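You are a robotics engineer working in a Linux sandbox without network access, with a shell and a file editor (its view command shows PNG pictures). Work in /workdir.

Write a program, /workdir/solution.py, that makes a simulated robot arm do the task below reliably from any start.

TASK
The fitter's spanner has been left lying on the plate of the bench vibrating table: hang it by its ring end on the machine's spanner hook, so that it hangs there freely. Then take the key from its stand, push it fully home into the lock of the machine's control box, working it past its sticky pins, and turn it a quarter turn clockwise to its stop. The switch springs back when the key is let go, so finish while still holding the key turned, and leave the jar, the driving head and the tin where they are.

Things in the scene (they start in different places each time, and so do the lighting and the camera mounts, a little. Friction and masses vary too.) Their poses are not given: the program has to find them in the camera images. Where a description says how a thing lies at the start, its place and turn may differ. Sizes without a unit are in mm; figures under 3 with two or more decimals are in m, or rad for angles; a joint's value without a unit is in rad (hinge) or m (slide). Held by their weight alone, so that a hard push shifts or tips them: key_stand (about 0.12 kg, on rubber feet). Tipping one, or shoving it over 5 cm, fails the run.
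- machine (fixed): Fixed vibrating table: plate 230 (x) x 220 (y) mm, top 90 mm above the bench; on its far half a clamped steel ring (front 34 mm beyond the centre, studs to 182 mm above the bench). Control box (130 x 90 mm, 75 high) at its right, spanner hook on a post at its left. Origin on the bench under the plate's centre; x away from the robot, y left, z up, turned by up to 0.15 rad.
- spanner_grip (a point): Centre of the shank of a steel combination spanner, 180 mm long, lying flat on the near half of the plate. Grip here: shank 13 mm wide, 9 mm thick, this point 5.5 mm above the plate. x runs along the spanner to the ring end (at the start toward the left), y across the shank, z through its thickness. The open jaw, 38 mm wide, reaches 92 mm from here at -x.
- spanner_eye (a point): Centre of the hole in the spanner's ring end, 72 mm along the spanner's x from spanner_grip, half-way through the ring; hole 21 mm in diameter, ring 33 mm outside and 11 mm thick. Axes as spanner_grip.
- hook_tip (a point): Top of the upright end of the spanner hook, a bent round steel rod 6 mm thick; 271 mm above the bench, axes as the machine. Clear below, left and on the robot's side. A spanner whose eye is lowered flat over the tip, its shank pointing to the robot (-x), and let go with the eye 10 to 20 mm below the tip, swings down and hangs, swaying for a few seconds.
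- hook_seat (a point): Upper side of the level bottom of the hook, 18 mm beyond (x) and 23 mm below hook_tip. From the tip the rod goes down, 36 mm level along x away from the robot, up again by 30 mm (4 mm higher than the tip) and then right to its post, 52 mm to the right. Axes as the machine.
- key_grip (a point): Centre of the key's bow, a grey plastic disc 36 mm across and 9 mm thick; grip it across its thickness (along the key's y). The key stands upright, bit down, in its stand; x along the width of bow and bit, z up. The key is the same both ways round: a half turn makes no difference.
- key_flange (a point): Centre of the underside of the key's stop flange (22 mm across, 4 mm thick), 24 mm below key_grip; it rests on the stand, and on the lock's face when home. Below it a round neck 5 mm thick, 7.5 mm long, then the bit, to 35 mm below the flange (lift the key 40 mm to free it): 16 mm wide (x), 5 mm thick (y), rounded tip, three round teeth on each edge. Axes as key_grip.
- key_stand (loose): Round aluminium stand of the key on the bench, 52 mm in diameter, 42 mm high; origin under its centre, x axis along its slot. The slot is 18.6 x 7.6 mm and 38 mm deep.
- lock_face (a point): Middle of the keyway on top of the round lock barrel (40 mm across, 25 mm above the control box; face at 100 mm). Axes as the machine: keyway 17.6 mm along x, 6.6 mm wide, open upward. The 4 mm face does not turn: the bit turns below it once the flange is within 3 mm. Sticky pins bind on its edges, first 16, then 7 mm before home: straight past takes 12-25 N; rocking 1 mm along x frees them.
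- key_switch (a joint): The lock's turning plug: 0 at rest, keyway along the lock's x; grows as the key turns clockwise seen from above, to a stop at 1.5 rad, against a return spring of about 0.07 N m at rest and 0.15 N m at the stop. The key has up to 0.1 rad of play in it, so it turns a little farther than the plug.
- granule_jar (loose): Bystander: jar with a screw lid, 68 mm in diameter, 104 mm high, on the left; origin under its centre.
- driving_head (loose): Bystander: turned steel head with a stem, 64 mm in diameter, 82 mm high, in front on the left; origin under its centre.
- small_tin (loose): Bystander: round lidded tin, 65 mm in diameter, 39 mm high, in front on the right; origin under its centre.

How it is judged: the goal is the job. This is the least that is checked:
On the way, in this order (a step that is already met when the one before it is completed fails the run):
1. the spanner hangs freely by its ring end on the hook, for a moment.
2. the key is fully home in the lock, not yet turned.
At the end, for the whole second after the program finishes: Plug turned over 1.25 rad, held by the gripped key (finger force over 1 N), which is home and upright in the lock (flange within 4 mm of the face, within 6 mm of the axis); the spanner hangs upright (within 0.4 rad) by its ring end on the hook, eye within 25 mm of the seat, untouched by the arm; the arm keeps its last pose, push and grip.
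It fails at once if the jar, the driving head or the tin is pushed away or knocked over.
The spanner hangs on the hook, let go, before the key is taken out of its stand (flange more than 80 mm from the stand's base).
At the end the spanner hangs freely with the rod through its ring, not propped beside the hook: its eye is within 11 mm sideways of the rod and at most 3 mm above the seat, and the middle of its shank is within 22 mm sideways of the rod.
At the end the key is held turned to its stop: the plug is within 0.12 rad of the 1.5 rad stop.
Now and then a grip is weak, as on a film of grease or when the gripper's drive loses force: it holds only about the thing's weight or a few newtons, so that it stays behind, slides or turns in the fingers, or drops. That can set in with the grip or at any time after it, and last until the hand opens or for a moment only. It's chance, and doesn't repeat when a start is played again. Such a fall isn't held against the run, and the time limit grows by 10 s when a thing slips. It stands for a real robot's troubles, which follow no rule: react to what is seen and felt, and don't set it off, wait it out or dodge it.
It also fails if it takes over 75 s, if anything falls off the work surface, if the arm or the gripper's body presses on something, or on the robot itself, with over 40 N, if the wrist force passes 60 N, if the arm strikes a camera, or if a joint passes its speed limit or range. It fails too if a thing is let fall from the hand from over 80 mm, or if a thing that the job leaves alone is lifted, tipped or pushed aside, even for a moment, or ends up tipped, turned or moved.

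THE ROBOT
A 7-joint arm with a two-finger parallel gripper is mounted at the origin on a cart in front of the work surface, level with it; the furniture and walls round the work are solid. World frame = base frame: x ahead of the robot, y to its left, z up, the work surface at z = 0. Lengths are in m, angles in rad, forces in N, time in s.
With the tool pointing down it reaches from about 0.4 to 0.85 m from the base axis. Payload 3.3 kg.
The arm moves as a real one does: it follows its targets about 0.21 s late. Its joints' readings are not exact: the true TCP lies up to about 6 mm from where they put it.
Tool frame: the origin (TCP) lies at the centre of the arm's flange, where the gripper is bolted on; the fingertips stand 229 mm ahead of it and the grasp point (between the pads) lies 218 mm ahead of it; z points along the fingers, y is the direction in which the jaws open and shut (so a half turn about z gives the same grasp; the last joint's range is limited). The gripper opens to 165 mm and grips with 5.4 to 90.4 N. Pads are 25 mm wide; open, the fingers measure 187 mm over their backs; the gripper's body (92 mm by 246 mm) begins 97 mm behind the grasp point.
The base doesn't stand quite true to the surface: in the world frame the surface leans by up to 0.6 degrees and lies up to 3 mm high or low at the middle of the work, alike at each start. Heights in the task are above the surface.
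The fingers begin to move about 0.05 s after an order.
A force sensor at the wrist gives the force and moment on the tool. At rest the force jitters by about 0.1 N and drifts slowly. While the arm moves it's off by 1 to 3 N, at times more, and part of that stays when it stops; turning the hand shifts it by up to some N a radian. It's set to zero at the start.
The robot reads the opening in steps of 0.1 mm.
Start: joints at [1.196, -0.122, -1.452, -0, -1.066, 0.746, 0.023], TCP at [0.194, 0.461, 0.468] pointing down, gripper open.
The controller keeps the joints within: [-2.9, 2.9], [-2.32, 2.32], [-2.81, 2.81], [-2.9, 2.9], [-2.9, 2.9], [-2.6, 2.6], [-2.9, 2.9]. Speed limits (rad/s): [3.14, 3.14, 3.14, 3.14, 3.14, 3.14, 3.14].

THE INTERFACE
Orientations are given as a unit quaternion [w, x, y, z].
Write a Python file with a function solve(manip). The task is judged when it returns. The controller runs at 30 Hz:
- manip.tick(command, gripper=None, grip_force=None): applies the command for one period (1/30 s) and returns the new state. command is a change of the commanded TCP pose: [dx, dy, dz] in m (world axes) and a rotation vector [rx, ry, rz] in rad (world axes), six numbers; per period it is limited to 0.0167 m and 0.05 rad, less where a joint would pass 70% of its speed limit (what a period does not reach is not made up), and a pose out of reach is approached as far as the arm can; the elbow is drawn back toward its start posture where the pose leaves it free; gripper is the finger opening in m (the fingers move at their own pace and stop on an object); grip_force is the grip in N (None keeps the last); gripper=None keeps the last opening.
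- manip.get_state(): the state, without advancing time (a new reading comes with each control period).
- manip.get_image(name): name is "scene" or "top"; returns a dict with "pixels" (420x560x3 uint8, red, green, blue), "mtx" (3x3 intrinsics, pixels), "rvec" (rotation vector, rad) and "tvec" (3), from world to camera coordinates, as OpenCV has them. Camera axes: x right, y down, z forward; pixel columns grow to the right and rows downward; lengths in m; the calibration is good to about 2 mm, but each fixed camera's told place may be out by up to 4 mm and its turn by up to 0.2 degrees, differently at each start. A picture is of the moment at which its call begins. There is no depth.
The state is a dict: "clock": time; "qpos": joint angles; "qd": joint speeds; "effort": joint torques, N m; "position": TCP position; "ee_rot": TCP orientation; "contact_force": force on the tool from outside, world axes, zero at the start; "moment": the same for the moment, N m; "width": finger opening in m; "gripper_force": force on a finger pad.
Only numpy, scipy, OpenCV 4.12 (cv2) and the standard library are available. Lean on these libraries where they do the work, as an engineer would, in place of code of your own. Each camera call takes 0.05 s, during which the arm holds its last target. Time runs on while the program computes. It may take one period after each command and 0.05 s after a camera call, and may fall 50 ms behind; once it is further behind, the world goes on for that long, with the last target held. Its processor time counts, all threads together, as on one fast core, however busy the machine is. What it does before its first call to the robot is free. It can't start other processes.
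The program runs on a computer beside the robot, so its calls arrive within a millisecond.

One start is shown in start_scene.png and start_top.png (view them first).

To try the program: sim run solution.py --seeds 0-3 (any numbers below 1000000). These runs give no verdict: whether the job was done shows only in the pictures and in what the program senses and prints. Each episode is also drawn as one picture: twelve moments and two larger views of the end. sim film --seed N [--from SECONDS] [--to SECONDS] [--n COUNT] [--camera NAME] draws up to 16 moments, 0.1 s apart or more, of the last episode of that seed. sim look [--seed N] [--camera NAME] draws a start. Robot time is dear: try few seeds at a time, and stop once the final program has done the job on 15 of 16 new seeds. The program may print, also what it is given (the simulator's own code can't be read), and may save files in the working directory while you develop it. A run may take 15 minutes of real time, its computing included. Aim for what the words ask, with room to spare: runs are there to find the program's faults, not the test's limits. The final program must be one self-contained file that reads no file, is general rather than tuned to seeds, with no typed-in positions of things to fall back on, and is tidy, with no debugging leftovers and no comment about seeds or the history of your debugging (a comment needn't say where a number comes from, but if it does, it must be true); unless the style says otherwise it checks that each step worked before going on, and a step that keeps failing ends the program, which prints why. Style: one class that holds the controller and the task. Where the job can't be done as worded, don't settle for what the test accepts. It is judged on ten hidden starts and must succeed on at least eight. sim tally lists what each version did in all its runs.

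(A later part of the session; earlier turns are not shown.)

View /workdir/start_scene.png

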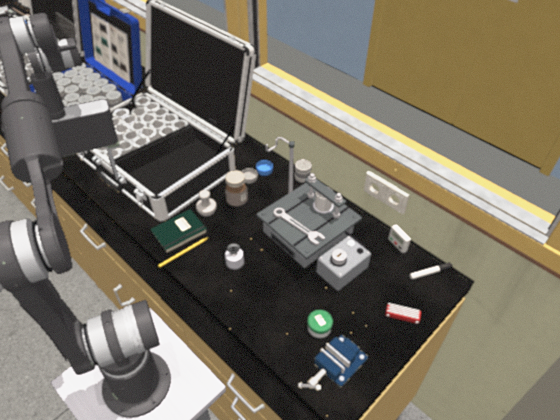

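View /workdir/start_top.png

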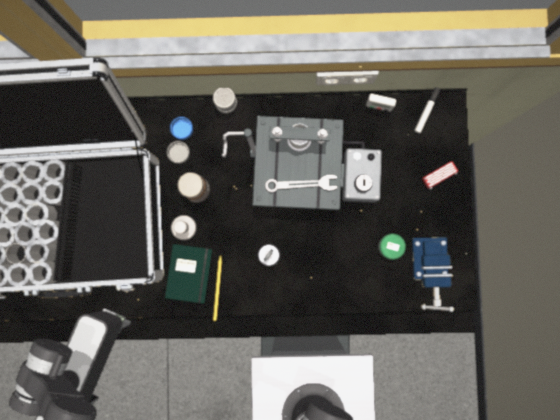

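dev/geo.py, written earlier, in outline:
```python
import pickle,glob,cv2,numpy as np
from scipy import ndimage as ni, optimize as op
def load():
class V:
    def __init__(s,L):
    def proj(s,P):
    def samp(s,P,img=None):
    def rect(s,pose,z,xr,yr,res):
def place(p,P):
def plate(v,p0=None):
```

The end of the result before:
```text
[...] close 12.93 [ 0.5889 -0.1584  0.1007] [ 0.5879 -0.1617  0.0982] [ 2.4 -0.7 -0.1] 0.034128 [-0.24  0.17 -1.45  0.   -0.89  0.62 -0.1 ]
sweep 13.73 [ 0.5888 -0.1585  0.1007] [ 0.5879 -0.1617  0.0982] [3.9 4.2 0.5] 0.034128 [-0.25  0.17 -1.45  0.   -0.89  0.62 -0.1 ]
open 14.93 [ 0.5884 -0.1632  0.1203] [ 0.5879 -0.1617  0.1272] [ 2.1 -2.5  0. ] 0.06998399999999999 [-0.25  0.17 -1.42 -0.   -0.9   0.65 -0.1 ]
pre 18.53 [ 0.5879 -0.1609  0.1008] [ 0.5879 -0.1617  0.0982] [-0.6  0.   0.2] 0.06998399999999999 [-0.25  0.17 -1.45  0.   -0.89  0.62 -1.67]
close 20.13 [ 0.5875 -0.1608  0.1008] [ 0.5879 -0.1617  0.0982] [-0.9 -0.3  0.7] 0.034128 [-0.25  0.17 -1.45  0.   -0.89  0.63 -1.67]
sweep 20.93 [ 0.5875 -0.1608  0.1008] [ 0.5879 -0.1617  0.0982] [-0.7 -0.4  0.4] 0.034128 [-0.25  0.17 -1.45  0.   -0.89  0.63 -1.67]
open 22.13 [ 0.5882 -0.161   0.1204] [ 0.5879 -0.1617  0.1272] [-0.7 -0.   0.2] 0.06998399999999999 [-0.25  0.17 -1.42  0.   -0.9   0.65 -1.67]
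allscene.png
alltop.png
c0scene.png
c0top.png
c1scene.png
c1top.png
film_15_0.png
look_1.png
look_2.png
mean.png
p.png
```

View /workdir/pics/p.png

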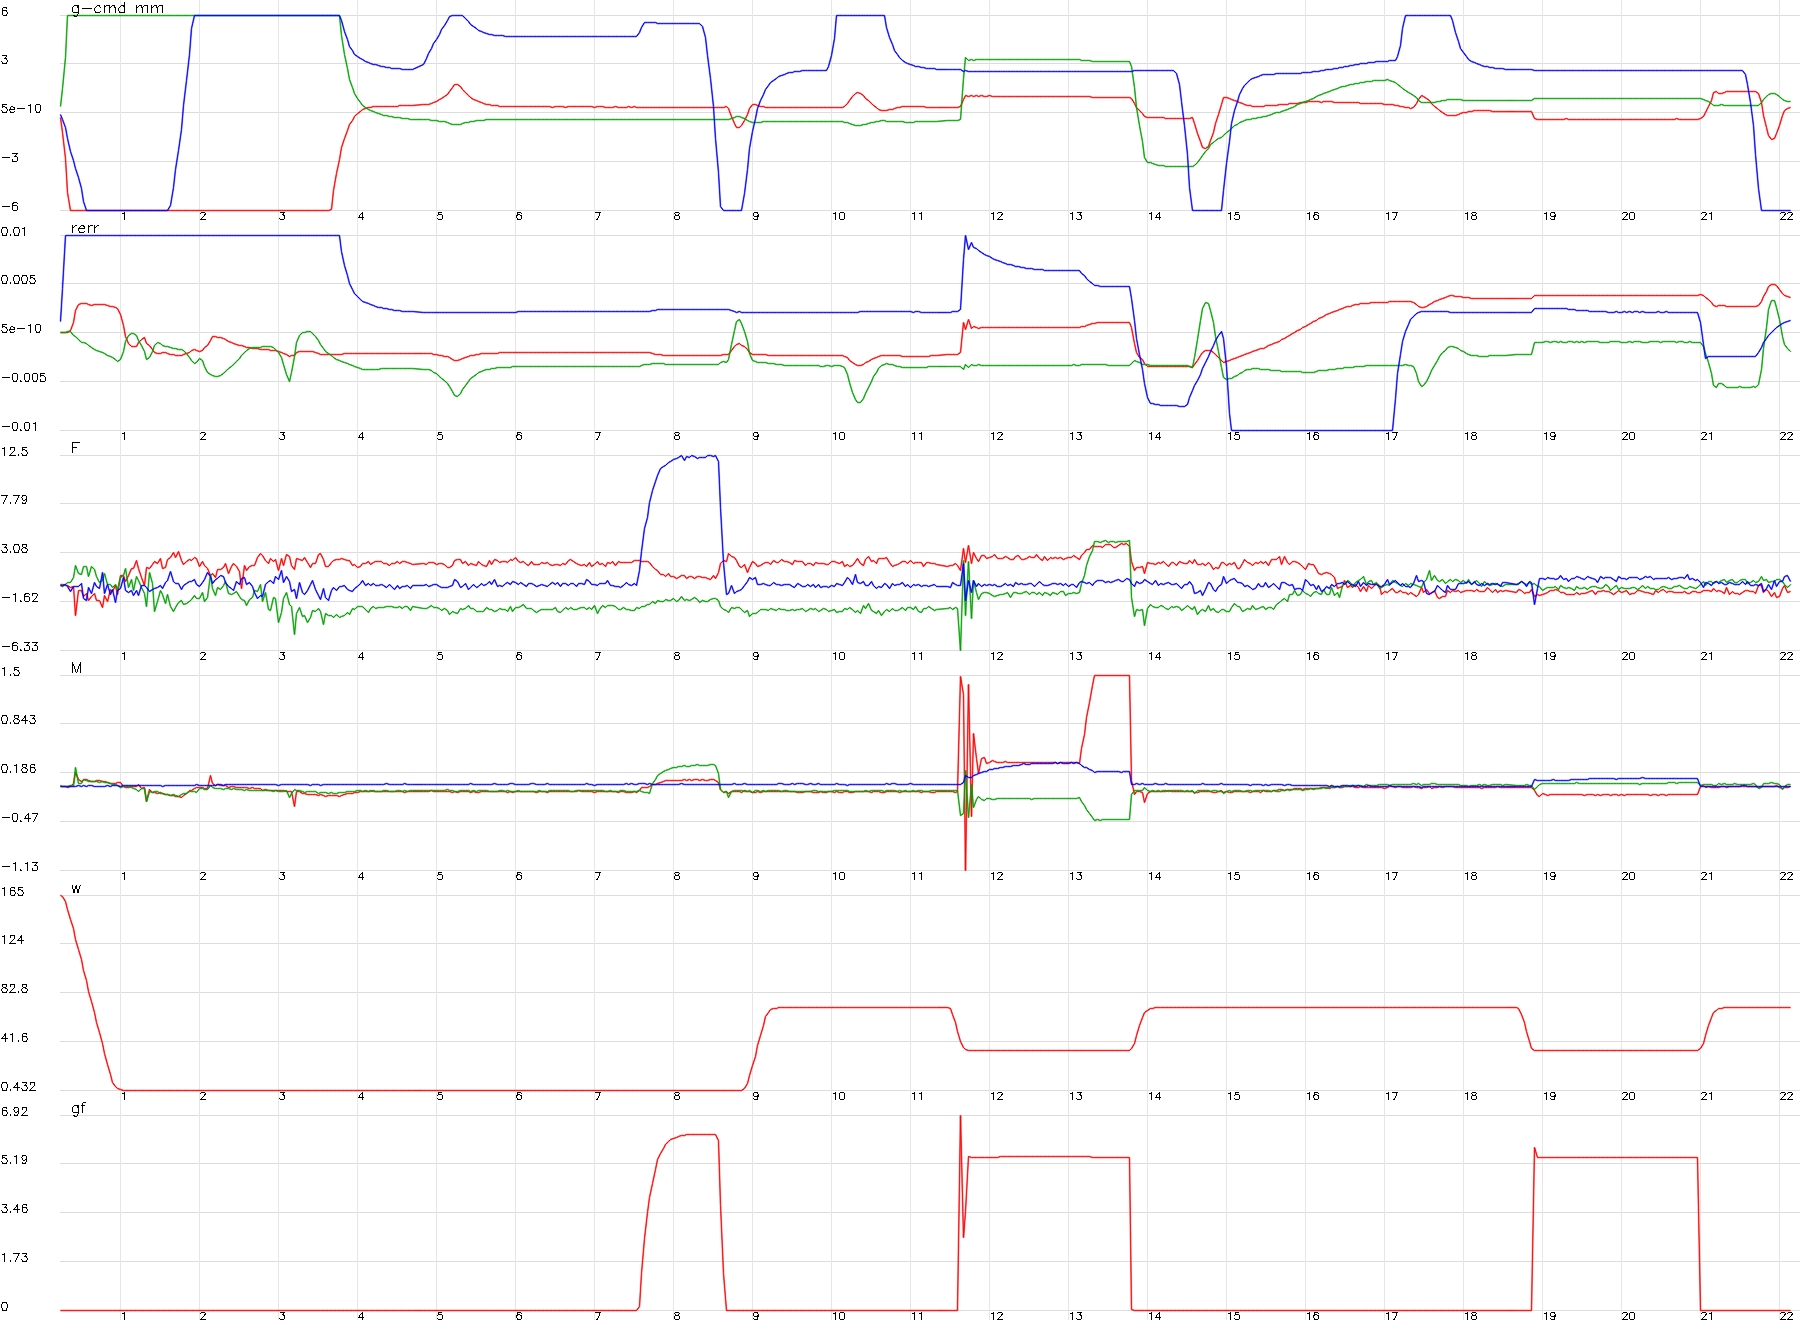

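```bash
cd /workdir; cat > dev/v2.py <<'E'
import pickle,cv2,numpy as np
log,ims,p=pickle.load(open('data/exp1.pk','rb'))
T=[cv2.resize(i['scene']['pixels'][90:310,240:440,::-1],None,fx=3,fy=3,interpolation=cv2.INTER_CUBIC) for i in ims[1:]]
U=[cv2.resize(i['top']['pixels'][80:300,270:470,::-1],None,fx=3,fy=3,interpolation=cv2.INTER_CUBIC) for i in ims[1:]]
cv2.imwrite('pics/v.png',np.vstack([np.hstack(T),np.hstack(U)]))
for l in log:
    if 11.4<l['clock']<12 or 12.9<l['clock']<14.1 or 18.7<l['clock']<19.1: print(round(l['clock'],2),np.round((l['g']-l['cmd'])*1e3,2),np.round(l['contact_force'],1),np.round(l['moment'],3),round(l['width']*1e3,2),round(l['gripper_force'],2),np.round(l['effort'],2))
E
python3 dev/v2.py
```

View /workdir/pics/v.png

View /workdir/pics/film_15_0.png

```text
11.47 [ 0.33 -0.5   2.64] [ 1.8 -2.3 -0.2] [-0.067 -0.06   0.024] 69.98 0.0 [ -0.98 -28.54  23.2   -0.53   3.03  -0.4    0.05]
11.5 [ 0.33 -0.5   2.63] [ 1.9 -2.2 -0.2] [-0.076 -0.059  0.027] 69.01 0.0 [ -0.96 -28.53  23.2   -0.52   3.02  -0.4    0.06]
11.53 [ 0.33 -0.5   2.63] [ 1.8 -2.4  0.2] [-0.072 -0.055  0.027] 64.26 0.0 [ -0.96 -28.52  23.2   -0.53   3.03  -0.4    0.04]
11.57 [ 0.33 -0.5   2.62] [ 2.  -2.2 -0. ] [-0.077 -0.054  0.023] 57.46 0.0 [ -0.96 -28.53  23.19  -0.52   3.03  -0.39   0.05]
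11.6 [ 0.32 -0.5   2.62] [ 1.8 -2.3 -0.1] [-0.075 -0.057  0.024] 49.57 0.0 [ -0.95 -28.53  23.19  -0.52   3.03  -0.4    0.04]
11.63 [ 0.34 -0.42  2.62] [ 1.3 -6.3 -0.1] [ 1.48  -0.39   0.021] 41.47 6.92 [ -0.96 -28.54  23.19  -0.67   3.01  -0.39   0.04]
11.67 [0.82 2.07 2.54] [3.5 2.3 2. ] [ 1.238 -0.361  0.047] 36.4 2.58 [ -0.92 -28.9   23.22  -2.88   2.97  -0.41   0.07]
11.7 [1.05 3.39 2.56] [ 2.1 -3.  -1.6] [-1.126  0.21   0.141] 34.34 3.5 [ -7.41 -28.56  23.22  -1.32   2.98  -0.39   0.11]
11.73 [1.   3.2  2.54] [3.8 2.2 0.4] [ 1.367 -0.419  0.121] 34.02 5.46 [ -1.71 -28.57  23.24  -2.68   2.96  -0.4    0.14]
11.77 [1.02 3.27 2.54] [ 2.  -3.2 -0.8] [-0.404  0.021  0.116] 34.02 5.39 [ -1.95 -28.58  23.23  -1.32   2.95  -0.41   0.14]
11.8 [1.02 3.23 2.54] [3.1 0.4 0.4] [ 0.707 -0.28   0.14 ] 34.02 5.4 [ -1.94 -28.56  23.23  -1.92   2.96  -0.4    0.18]
11.83 [1.02 3.24 2.54] [ 2.5 -0.8 -0.2] [ 0.377 -0.171  0.16 ] 34.02 5.4 [ -1.94 -28.57  23.25  -1.92   2.94  -0.42   0.18]
11.87 [1.02 3.24 2.54] [ 2.2 -1.5  0.1] [ 0.179 -0.133  0.174] 34.02 5.41 [ -1.93 -28.57  23.26  -1.93   2.93  -0.4    0.19]
11.9 [1.02 3.24 2.54] [ 2.8 -0.8 -0.2] [ 0.372 -0.182  0.184] 34.02 5.41 [ -1.94 -28.57  23.25  -1.92   2.92  -0.41   0.2 ]
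11.93 [1.01 3.24 2.54] [ 2.8 -0.8  0. ] [ 0.39  -0.195  0.198] 34.02 5.41 [ -1.93 -28.55  23.26  -1.93   2.9   -0.41   0.21]
11.97 [1.01 3.24 2.54] [ 2.5 -0.8 -0.1] [ 0.311 -0.169  0.206] 34.02 5.42 [ -1.93 -28.56  23.25  -1.91   2.9   -0.43   0.24]
12.93 [1.02 3.24 2.54] [ 2.4 -0.7 -0.1] [ 0.318 -0.161  0.305] 34.13 5.45 [ -1.93 -28.51  23.3   -1.92   2.59  -0.44   0.35]
12.97 [1.01 3.24 2.54] [ 2.5 -1.   0.1] [ 0.316 -0.163  0.305] 34.13 5.45 [ -1.95 -28.52  23.32  -1.93   2.61  -0.45   0.34]
13.0 [1.01 3.24 2.54] [ 2.6 -0.9 -0.2] [ 0.322 -0.161  0.306] 34.13 5.45 [ -1.94 -28.51  23.32  -1.93   2.59  -0.43   0.34]
13.03 [1.01 3.24 2.54] [ 2.6 -0.8  0. ] [ 0.326 -0.167  0.315] 34.13 5.45 [ -1.94 -28.5   23.32  -1.93   2.6   -0.45   0.35]
13.07 [1.01 3.24 2.54] [ 2.8 -0.8 -0. ] [ 0.321 -0.17   0.31 ] 34.13 5.45 [ -1.94 -28.52  23.32  -1.93   2.58  -0.42   0.33]
13.1 [1.01 3.24 2.54] [ 2.6 -0.9 -0.3] [ 0.325 -0.162  0.318] 34.13 5.45 [ -2.58 -28.5   23.35  -2.09   2.59  -0.43   0.35]
13.13 [1.01 3.24 2.54] [ 2.5 -0.8  0.2] [ 0.313 -0.157  0.312] 34.13 5.45 [ -3.08 -28.5   23.37  -2.27   2.57  -0.43   0.36]
13.17 [1.   3.23 2.54] [2.8 0.1 0.2] [ 0.51  -0.206  0.287] 34.13 5.44 [ -3.44 -28.49  23.36  -2.47   2.55  -0.41   0.33]
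13.2 [0.98 3.21 2.54] [3.1 0.9 0.2] [ 0.703 -0.255  0.26 ] 34.13 5.44 [ -4.05 -28.48  23.4   -2.7    2.55  -0.4    0.29]
13.23 [0.97 3.2  2.54] [3.3 1.8 0.1] [ 0.922 -0.312  0.248] 34.13 5.43 [ -4.67 -28.47  23.41  -2.9    2.53  -0.42   0.27]
13.27 [0.96 3.18 2.54] [3.4 2.7 0.2] [ 1.134 -0.36   0.223] 34.13 5.43 [ -5.26 -28.47  23.43  -3.12   2.49  -0.42   0.24]
13.3 [0.95 3.17 2.54] [ 3.7  3.3 -0.1] [ 1.354 -0.416  0.214] 34.13 5.43 [ -5.83 -28.48  23.43  -3.32   2.5   -0.4    0.23]
13.33 [0.93 3.16 2.54] [3.7 4.1 0.1] [ 1.498 -0.461  0.19 ] 34.13 5.42 [ -6.15 -28.47  23.45  -3.34   2.49  -0.42   0.23]
13.37 [0.93 3.15 2.54] [3.7 4.1 0.4] [ 1.49  -0.449  0.194] 34.13 5.42 [ -6.2  -28.46  23.44  -3.39   2.49  -0.4    0.22]
13.4 [0.94 3.16 2.54] [3.7 4.1 0.3] [ 1.488 -0.454  0.195] 34.13 5.42 [ -6.22 -28.45  23.44  -3.4    2.48  -0.41   0.21]
13.43 [0.93 3.15 2.54] [3.6 4.2 0.4] [ 1.497 -0.446  0.2  ] 34.13 5.42 [ -6.26 -28.47  23.45  -3.39   2.47  -0.42   0.21]
13.47 [0.93 3.16 2.53] [3.8 4.3 0.1] [ 1.493 -0.45   0.201] 34.13 5.42 [ -6.25 -28.46  23.45  -3.41   2.47  -0.4    0.23]
13.5 [0.93 3.15 2.54] [3.8 4.1 0.3] [ 1.493 -0.448  0.2  ] 34.13 5.42 [ -6.25 -28.47  23.44  -3.39   2.49  -0.42   0.22]
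13.53 [0.93 3.15 2.54] [3.9 4.1 0.2] [ 1.49  -0.448  0.205] 34.13 5.42 [ -6.25 -28.45  23.43  -3.4    2.47  -0.41   0.23]
13.57 [0.93 3.15 2.53] [3.5 4.1 0.3] [ 1.491 -0.45   0.199] 34.13 5.42 [ -6.26 -28.44  23.45  -3.41   2.47  -0.42   0.23]
13.6 [0.93 3.15 2.54] [3.6 4.  0.4] [ 1.486 -0.451  0.205] 34.13 5.42 [ -6.26 -28.45  23.45  -3.4    2.47  -0.4    0.22]
13.63 [0.93 3.15 2.54] [3.8 4.2 0.4] [ 1.486 -0.448  0.197] 34.13 5.42 [ -6.26 -28.44  23.46  -3.39   2.46  -0.41   0.23]
13.67 [0.94 3.15 2.54] [3.9 4.2 0.3] [ 1.499 -0.451  0.193] 34.13 5.42 [ -6.27 -28.45  23.45  -3.4    2.47  -0.42   0.23]
13.7 [0.93 3.15 2.54] [3.9 4.1 0.3] [ 1.489 -0.452  0.196] 34.13 5.42 [ -6.26 -28.45  23.46  -3.4    2.46  -0.42   0.21]
13.73 [0.93 3.15 2.54] [3.9 4.2 0.5] [ 1.494 -0.451  0.2  ] 34.13 5.42 [ -6.27 -28.46  23.46  -3.42   2.47  -0.42   0.22]
13.77 [0.93 3.15 2.54] [3.7 4.2 0.5] [ 1.49  -0.452  0.199] 34.13 5.42 [ -6.27 -28.46  23.44  -3.4    2.46  -0.41   0.22]
13.8 [0.83 2.84 2.53] [ 2.2 -1.3  0.1] [ 0.076 -0.109  0.025] 35.1 0.01 [ -5.85 -28.44  23.47  -2.57   2.46  -0.41   0.04]
13.83 [0.56 1.52 2.57] [ 1.4 -3.1 -0.2] [-0.107 -0.055  0.026] 39.85 0.0 [ -1.67 -28.44  23.49  -1.53   2.45  -0.39   0.05]
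13.87 [0.33 0.3  2.6 ] [ 1.6 -2.4  0.3] [-0.076 -0.058  0.032] 46.66 0.0 [ -1.67 -28.43  23.49  -1.6    2.42  -0.39   0.05]
13.9 [ 0.13 -0.77  2.59] [ 1.6 -2.5  0.1] [-0.066 -0.062  0.024] 54.54 0.0 [ -1.68 -28.43  23.52  -1.67   2.42  -0.37   0.04]
13.93 [-0.06 -1.79  2.61] [ 1.7 -2.4  0.2] [-0.079 -0.059  0.033] 61.99 0.0 [ -1.67 -28.43  23.54  -1.68   2.38  -0.4    0.04]
13.97 [-0.26 -2.77  2.6 ] [ 1.1 -4.   0.4] [-0.214 -0.013  0.024] 65.99 0.0 [  1.04 -28.41  23.55  -0.91   2.37  -0.38   0.04]
14.0 [-0.32 -3.09  2.61] [ 2.1 -2.3  0.3] [-0.09  -0.053  0.028] 68.04 0.0 [ -1.16 -28.46  23.58  -1.34   2.34  -0.41   0.05]
14.03 [-0.29 -3.1   2.61] [ 2.  -2.   0.1] [-0.063 -0.065  0.024] 69.01 0.0 [ -1.8  -28.47  23.6   -1.34   2.33  -0.39   0.05]
14.07 [-0.31 -3.15  2.6 ] [ 2.  -2.1 -0. ] [-0.065 -0.062  0.027] 69.55 0.0 [ -1.7  -28.47  23.61  -1.34   2.3   -0.39   0.03]
18.73 [0.05 0.74 2.63] [-0.6  0.3  0.3] [-0.015  0.015 -0.005] 64.26 0.0 [ -1.1  -28.56  23.18  -0.67   3.02  -0.38  -0.  ]
18.77 [0.04 0.74 2.62] [-0.9  0.1  0.1] [-0.011  0.013 -0.007] 57.46 0.0 [-1.070e+00 -2.855e+01  2.318e+01 -6.700e-01  3.000e+00 -3.700e-01
 -1.000e-02]
18.8 [0.04 0.75 2.62] [-0.7  0.  -0.2] [-0.016  0.02  -0.006] 49.57 0.0 [ -1.05 -28.56  23.18  -0.67   3.01  -0.37  -0.03]
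18.83 [0.04 0.75 2.62] [-0.8  0.2  0.2] [-0.018  0.017 -0.   ] 41.26 0.0 [-1.040e+00 -2.855e+01  2.318e+01 -6.900e-01  3.010e+00 -3.800e-01
 -2.000e-02]
18.87 [0.04 0.75 2.62] [-0.5  0.   0.1] [-0.017  0.018 -0.003] 35.64 0.0 [ -1.02 -28.55  23.16  -0.68   3.    -0.38  -0.  ]
18.9 [-0.39  0.83  2.61] [-1.2  0.  -1.9] [-0.06  -0.042  0.094] 34.24 5.75 [ -0.99 -28.59  23.26  -0.71   2.9   -0.37   0.04]
18.93 [-0.4   0.84  2.6 ] [-1.  -0.2 -0.4] [-0.122 -0.007  0.085] 34.13 5.4 [ -0.97 -28.6   23.26  -0.68   2.85  -0.37   0.04]
18.97 [-0.4   0.84  2.6 ] [-1.1 -0.2  0.5] [-0.143  0.025  0.08 ] 34.13 5.4 [ -0.94 -28.58  23.27  -0.7    2.85  -0.37   0.05]
19.0 [-0.4   0.84  2.61] [-0.9 -0.6  0.6] [-0.099  0.04   0.079] 34.13 5.4 [ -0.94 -28.58  23.26  -0.7    2.87  -0.37   0.06]
19.03 [-0.4   0.84  2.6 ] [-0.8 -0.4  0.5] [-0.105  0.044  0.077] 34.13 5.4 [ -0.92 -28.6   23.27  -0.7    2.87  -0.38   0.07]
19.07 [-0.4   0.84  2.6 ] [-0.8 -0.3  0.6] [-0.117  0.04   0.085] 34.13 5.4 [ -0.89 -28.59  23.26  -0.71   2.87  -0.38   0.07]
```

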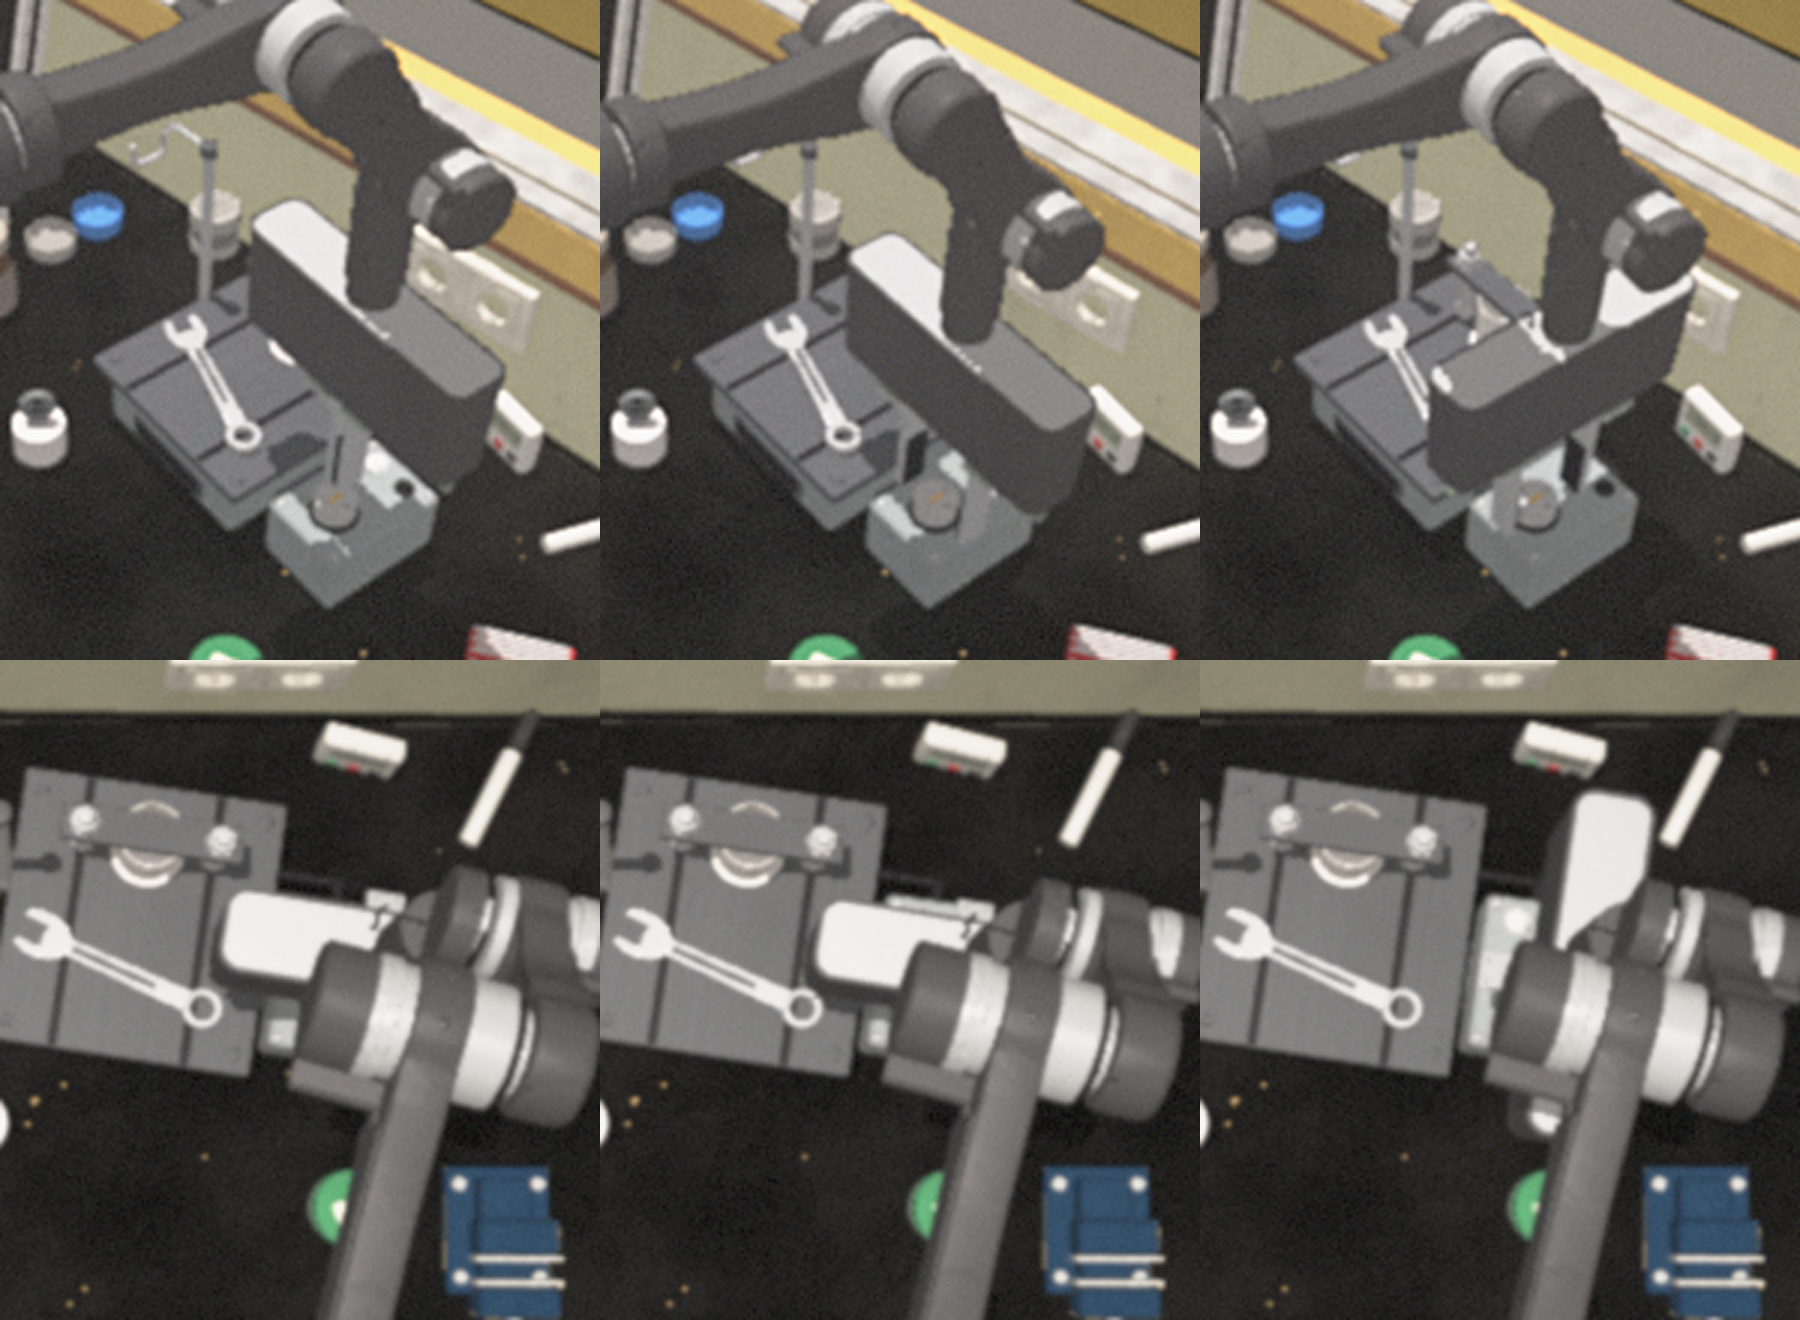

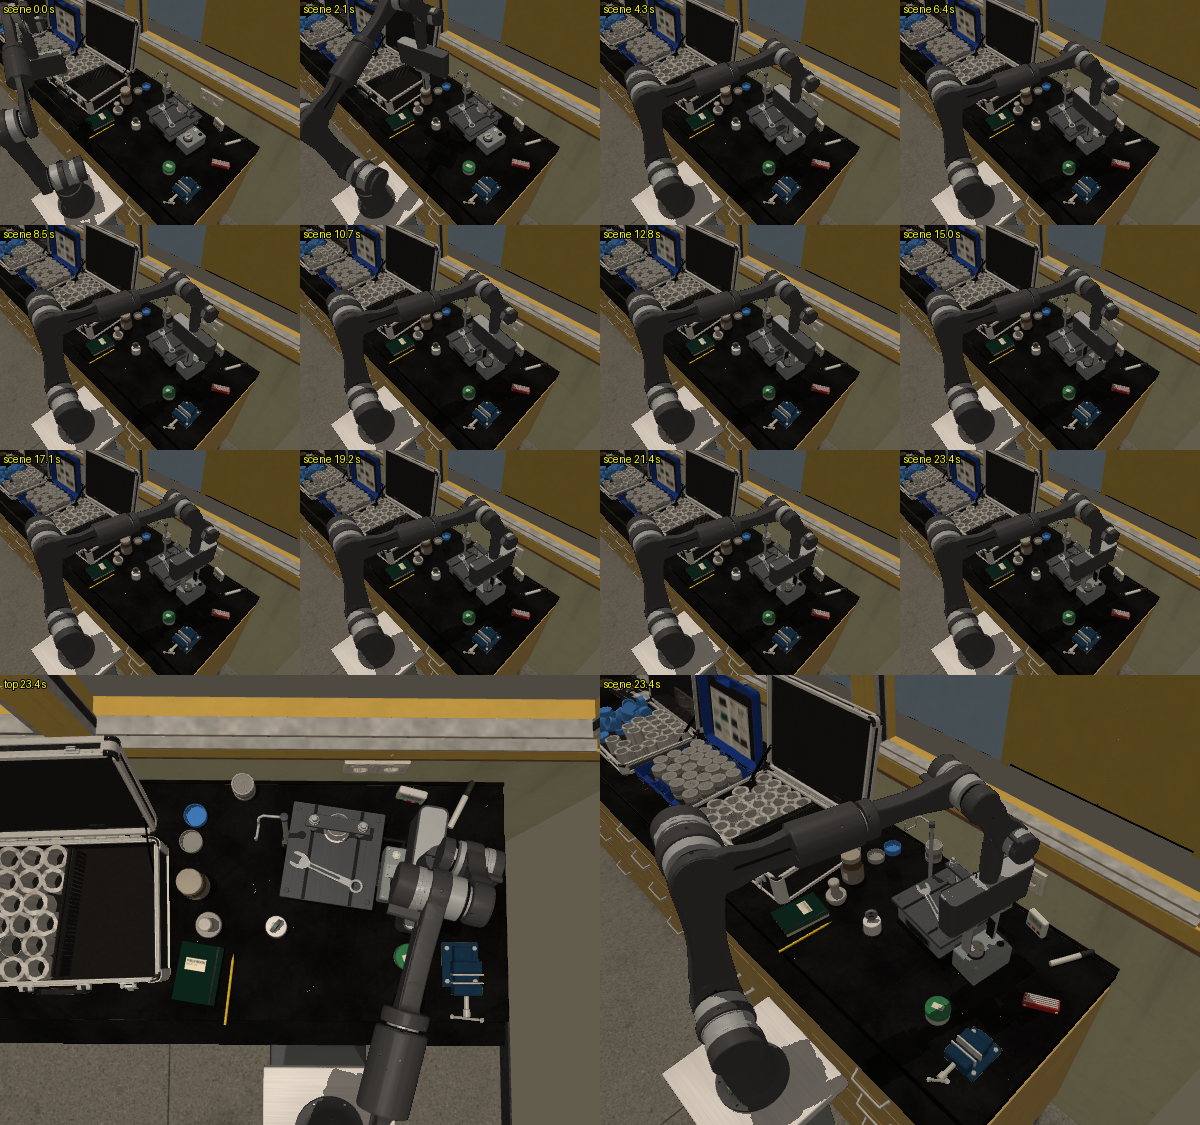

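```bash
cd /workdir; cat > dev/sp.py <<'E'
from geo import *
D=load(); PL=pickle.load(open('data/plates.pk','rb'))
S=[];K=[]
for d,(p,q) in zip(D,PL):
    v=V(d['top']); w=V(d['scene'])
    im=v.rect(p,.099,(-.115,.03),(-.11,.11),.001).mean(2)
    m=(im>np.median(im)+35).astype(np.uint8); m=cv2.morphologyEx(m,cv2.MORPH_CLOSE,np.ones((5,5)))
    n,l,st,c=cv2.connectedComponentsWithStats(m); k=1+np.argmax(st[1:,4]); yy,xx=np.nonzero(l==k)
    P=np.c_[.03-yy*.001,.11-xx*.001]; c=P.mean(0); u=np.linalg.svd(P-c,full_matrices=False)[2][0]; a=(P-c)@u; b=(P-c)@[-u[1],u[0]]
    if np.ptp(b[a>0])>np.ptp(b[a<0]): u=-u;a=-a
    c=c+u*(a.max()-.0885); ang=np.arctan2(u[1],u[0]); cw=place(p,np.r_[c,0])
    S.append(v.rect([cw[0],cw[1],ang+p[2]-np.pi/2],.099,(-.035,.035),(-.11,.11),.0005))
    im=v.rect(p,.042,(-.35,-.12),(-.25,.25),.001).mean(2)
    T=np.zeros((71,71),np.float32); cv2.circle(T,(35,35),26,1,-1); cv2.circle(T,(35,35),10,.4,-1)
    r=cv2.matchTemplate(np.pad(im,35,mode='constant',constant_values=30),T,cv2.TM_CCOEFF_NORMED); _,s,_,(x,y)=cv2.minMaxLoc(r); kc=np.array([-.12-y*.001,.25-x*.001,0])
    print('sp',np.round(c*1e3),round(np.degrees(ang)),'key',np.round(kc[:2]*1e3),round(s,2))
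    a=place(p,kc);b=place(q,kc)
    u=w.proj(b+[0,0,.05]); sc=cv2.resize(cv2.getRectSubPix(w.rgb,(40,40),tuple(u)),(240,240),interpolation=cv2.INTER_CUBIC)
    K.append(np.vstack([cv2.resize(v.rect([a[0],a[1],p[2]],.042,(-.04,.04),(-.04,.04),.0005),(240,240)),sc]))
m=cv2.resize(np.mean(S,0),None,fx=3.8,fy=3.8); 
for k in range(76,1672,76): m[::5,k]=(255,0,0)
for k in range(38,532,76): m[k,::5]=(255,0,0)
m=np.pad(m,((0,0),(0,1680-m.shape[1]),(0,0)))
cv2.imwrite('pics/v.png',np.clip(np.vstack([m,np.hstack(K[:7]),np.hstack(K[7:])]),0,255)[...,::-1])
E
python3 dev/sp.py
```

View /workdir/pics/v.png

```text
sp [-47.  10.] 95 key [-164. -110.] 0.91
sp [-39.   8.] 84 key [-175.  187.] 0.91
sp [-45.   3.] 125 key [-201.  -44.] 0.91
sp [-59.  -9.] 75 key [-174.    5.] 0.91
sp [-55.  -7.] -111 key [-214.   77.] 0.91
sp [-46.   5.] -106 key [-184.  107.] 0.91
sp [-63.  -2.] 77 key [-177.   38.] 0.91
sp [-54.   9.] 72 key [-214.   55.] 0.88
sp [-35.  -0.] -99 key [-197.  -71.] 0.91
sp [-64.  -4.] 72 key [-165.   34.] 0.91
sp [-79.  11.] 85 key [-221.  -74.] 0.92
sp [-60.  14.] 103 key [-157. -132.] 0.91
sp [-66.   8.] 106 key [-174.  -53.] 0.91
sp [-50.  -3.] 85 key [-218.   54.] 0.91
[ WARN:0@1.056] global loadsave.cpp:1063 imwrite_ Unsupported depth image for selected encoder is fallbacked to CV_8U.
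```

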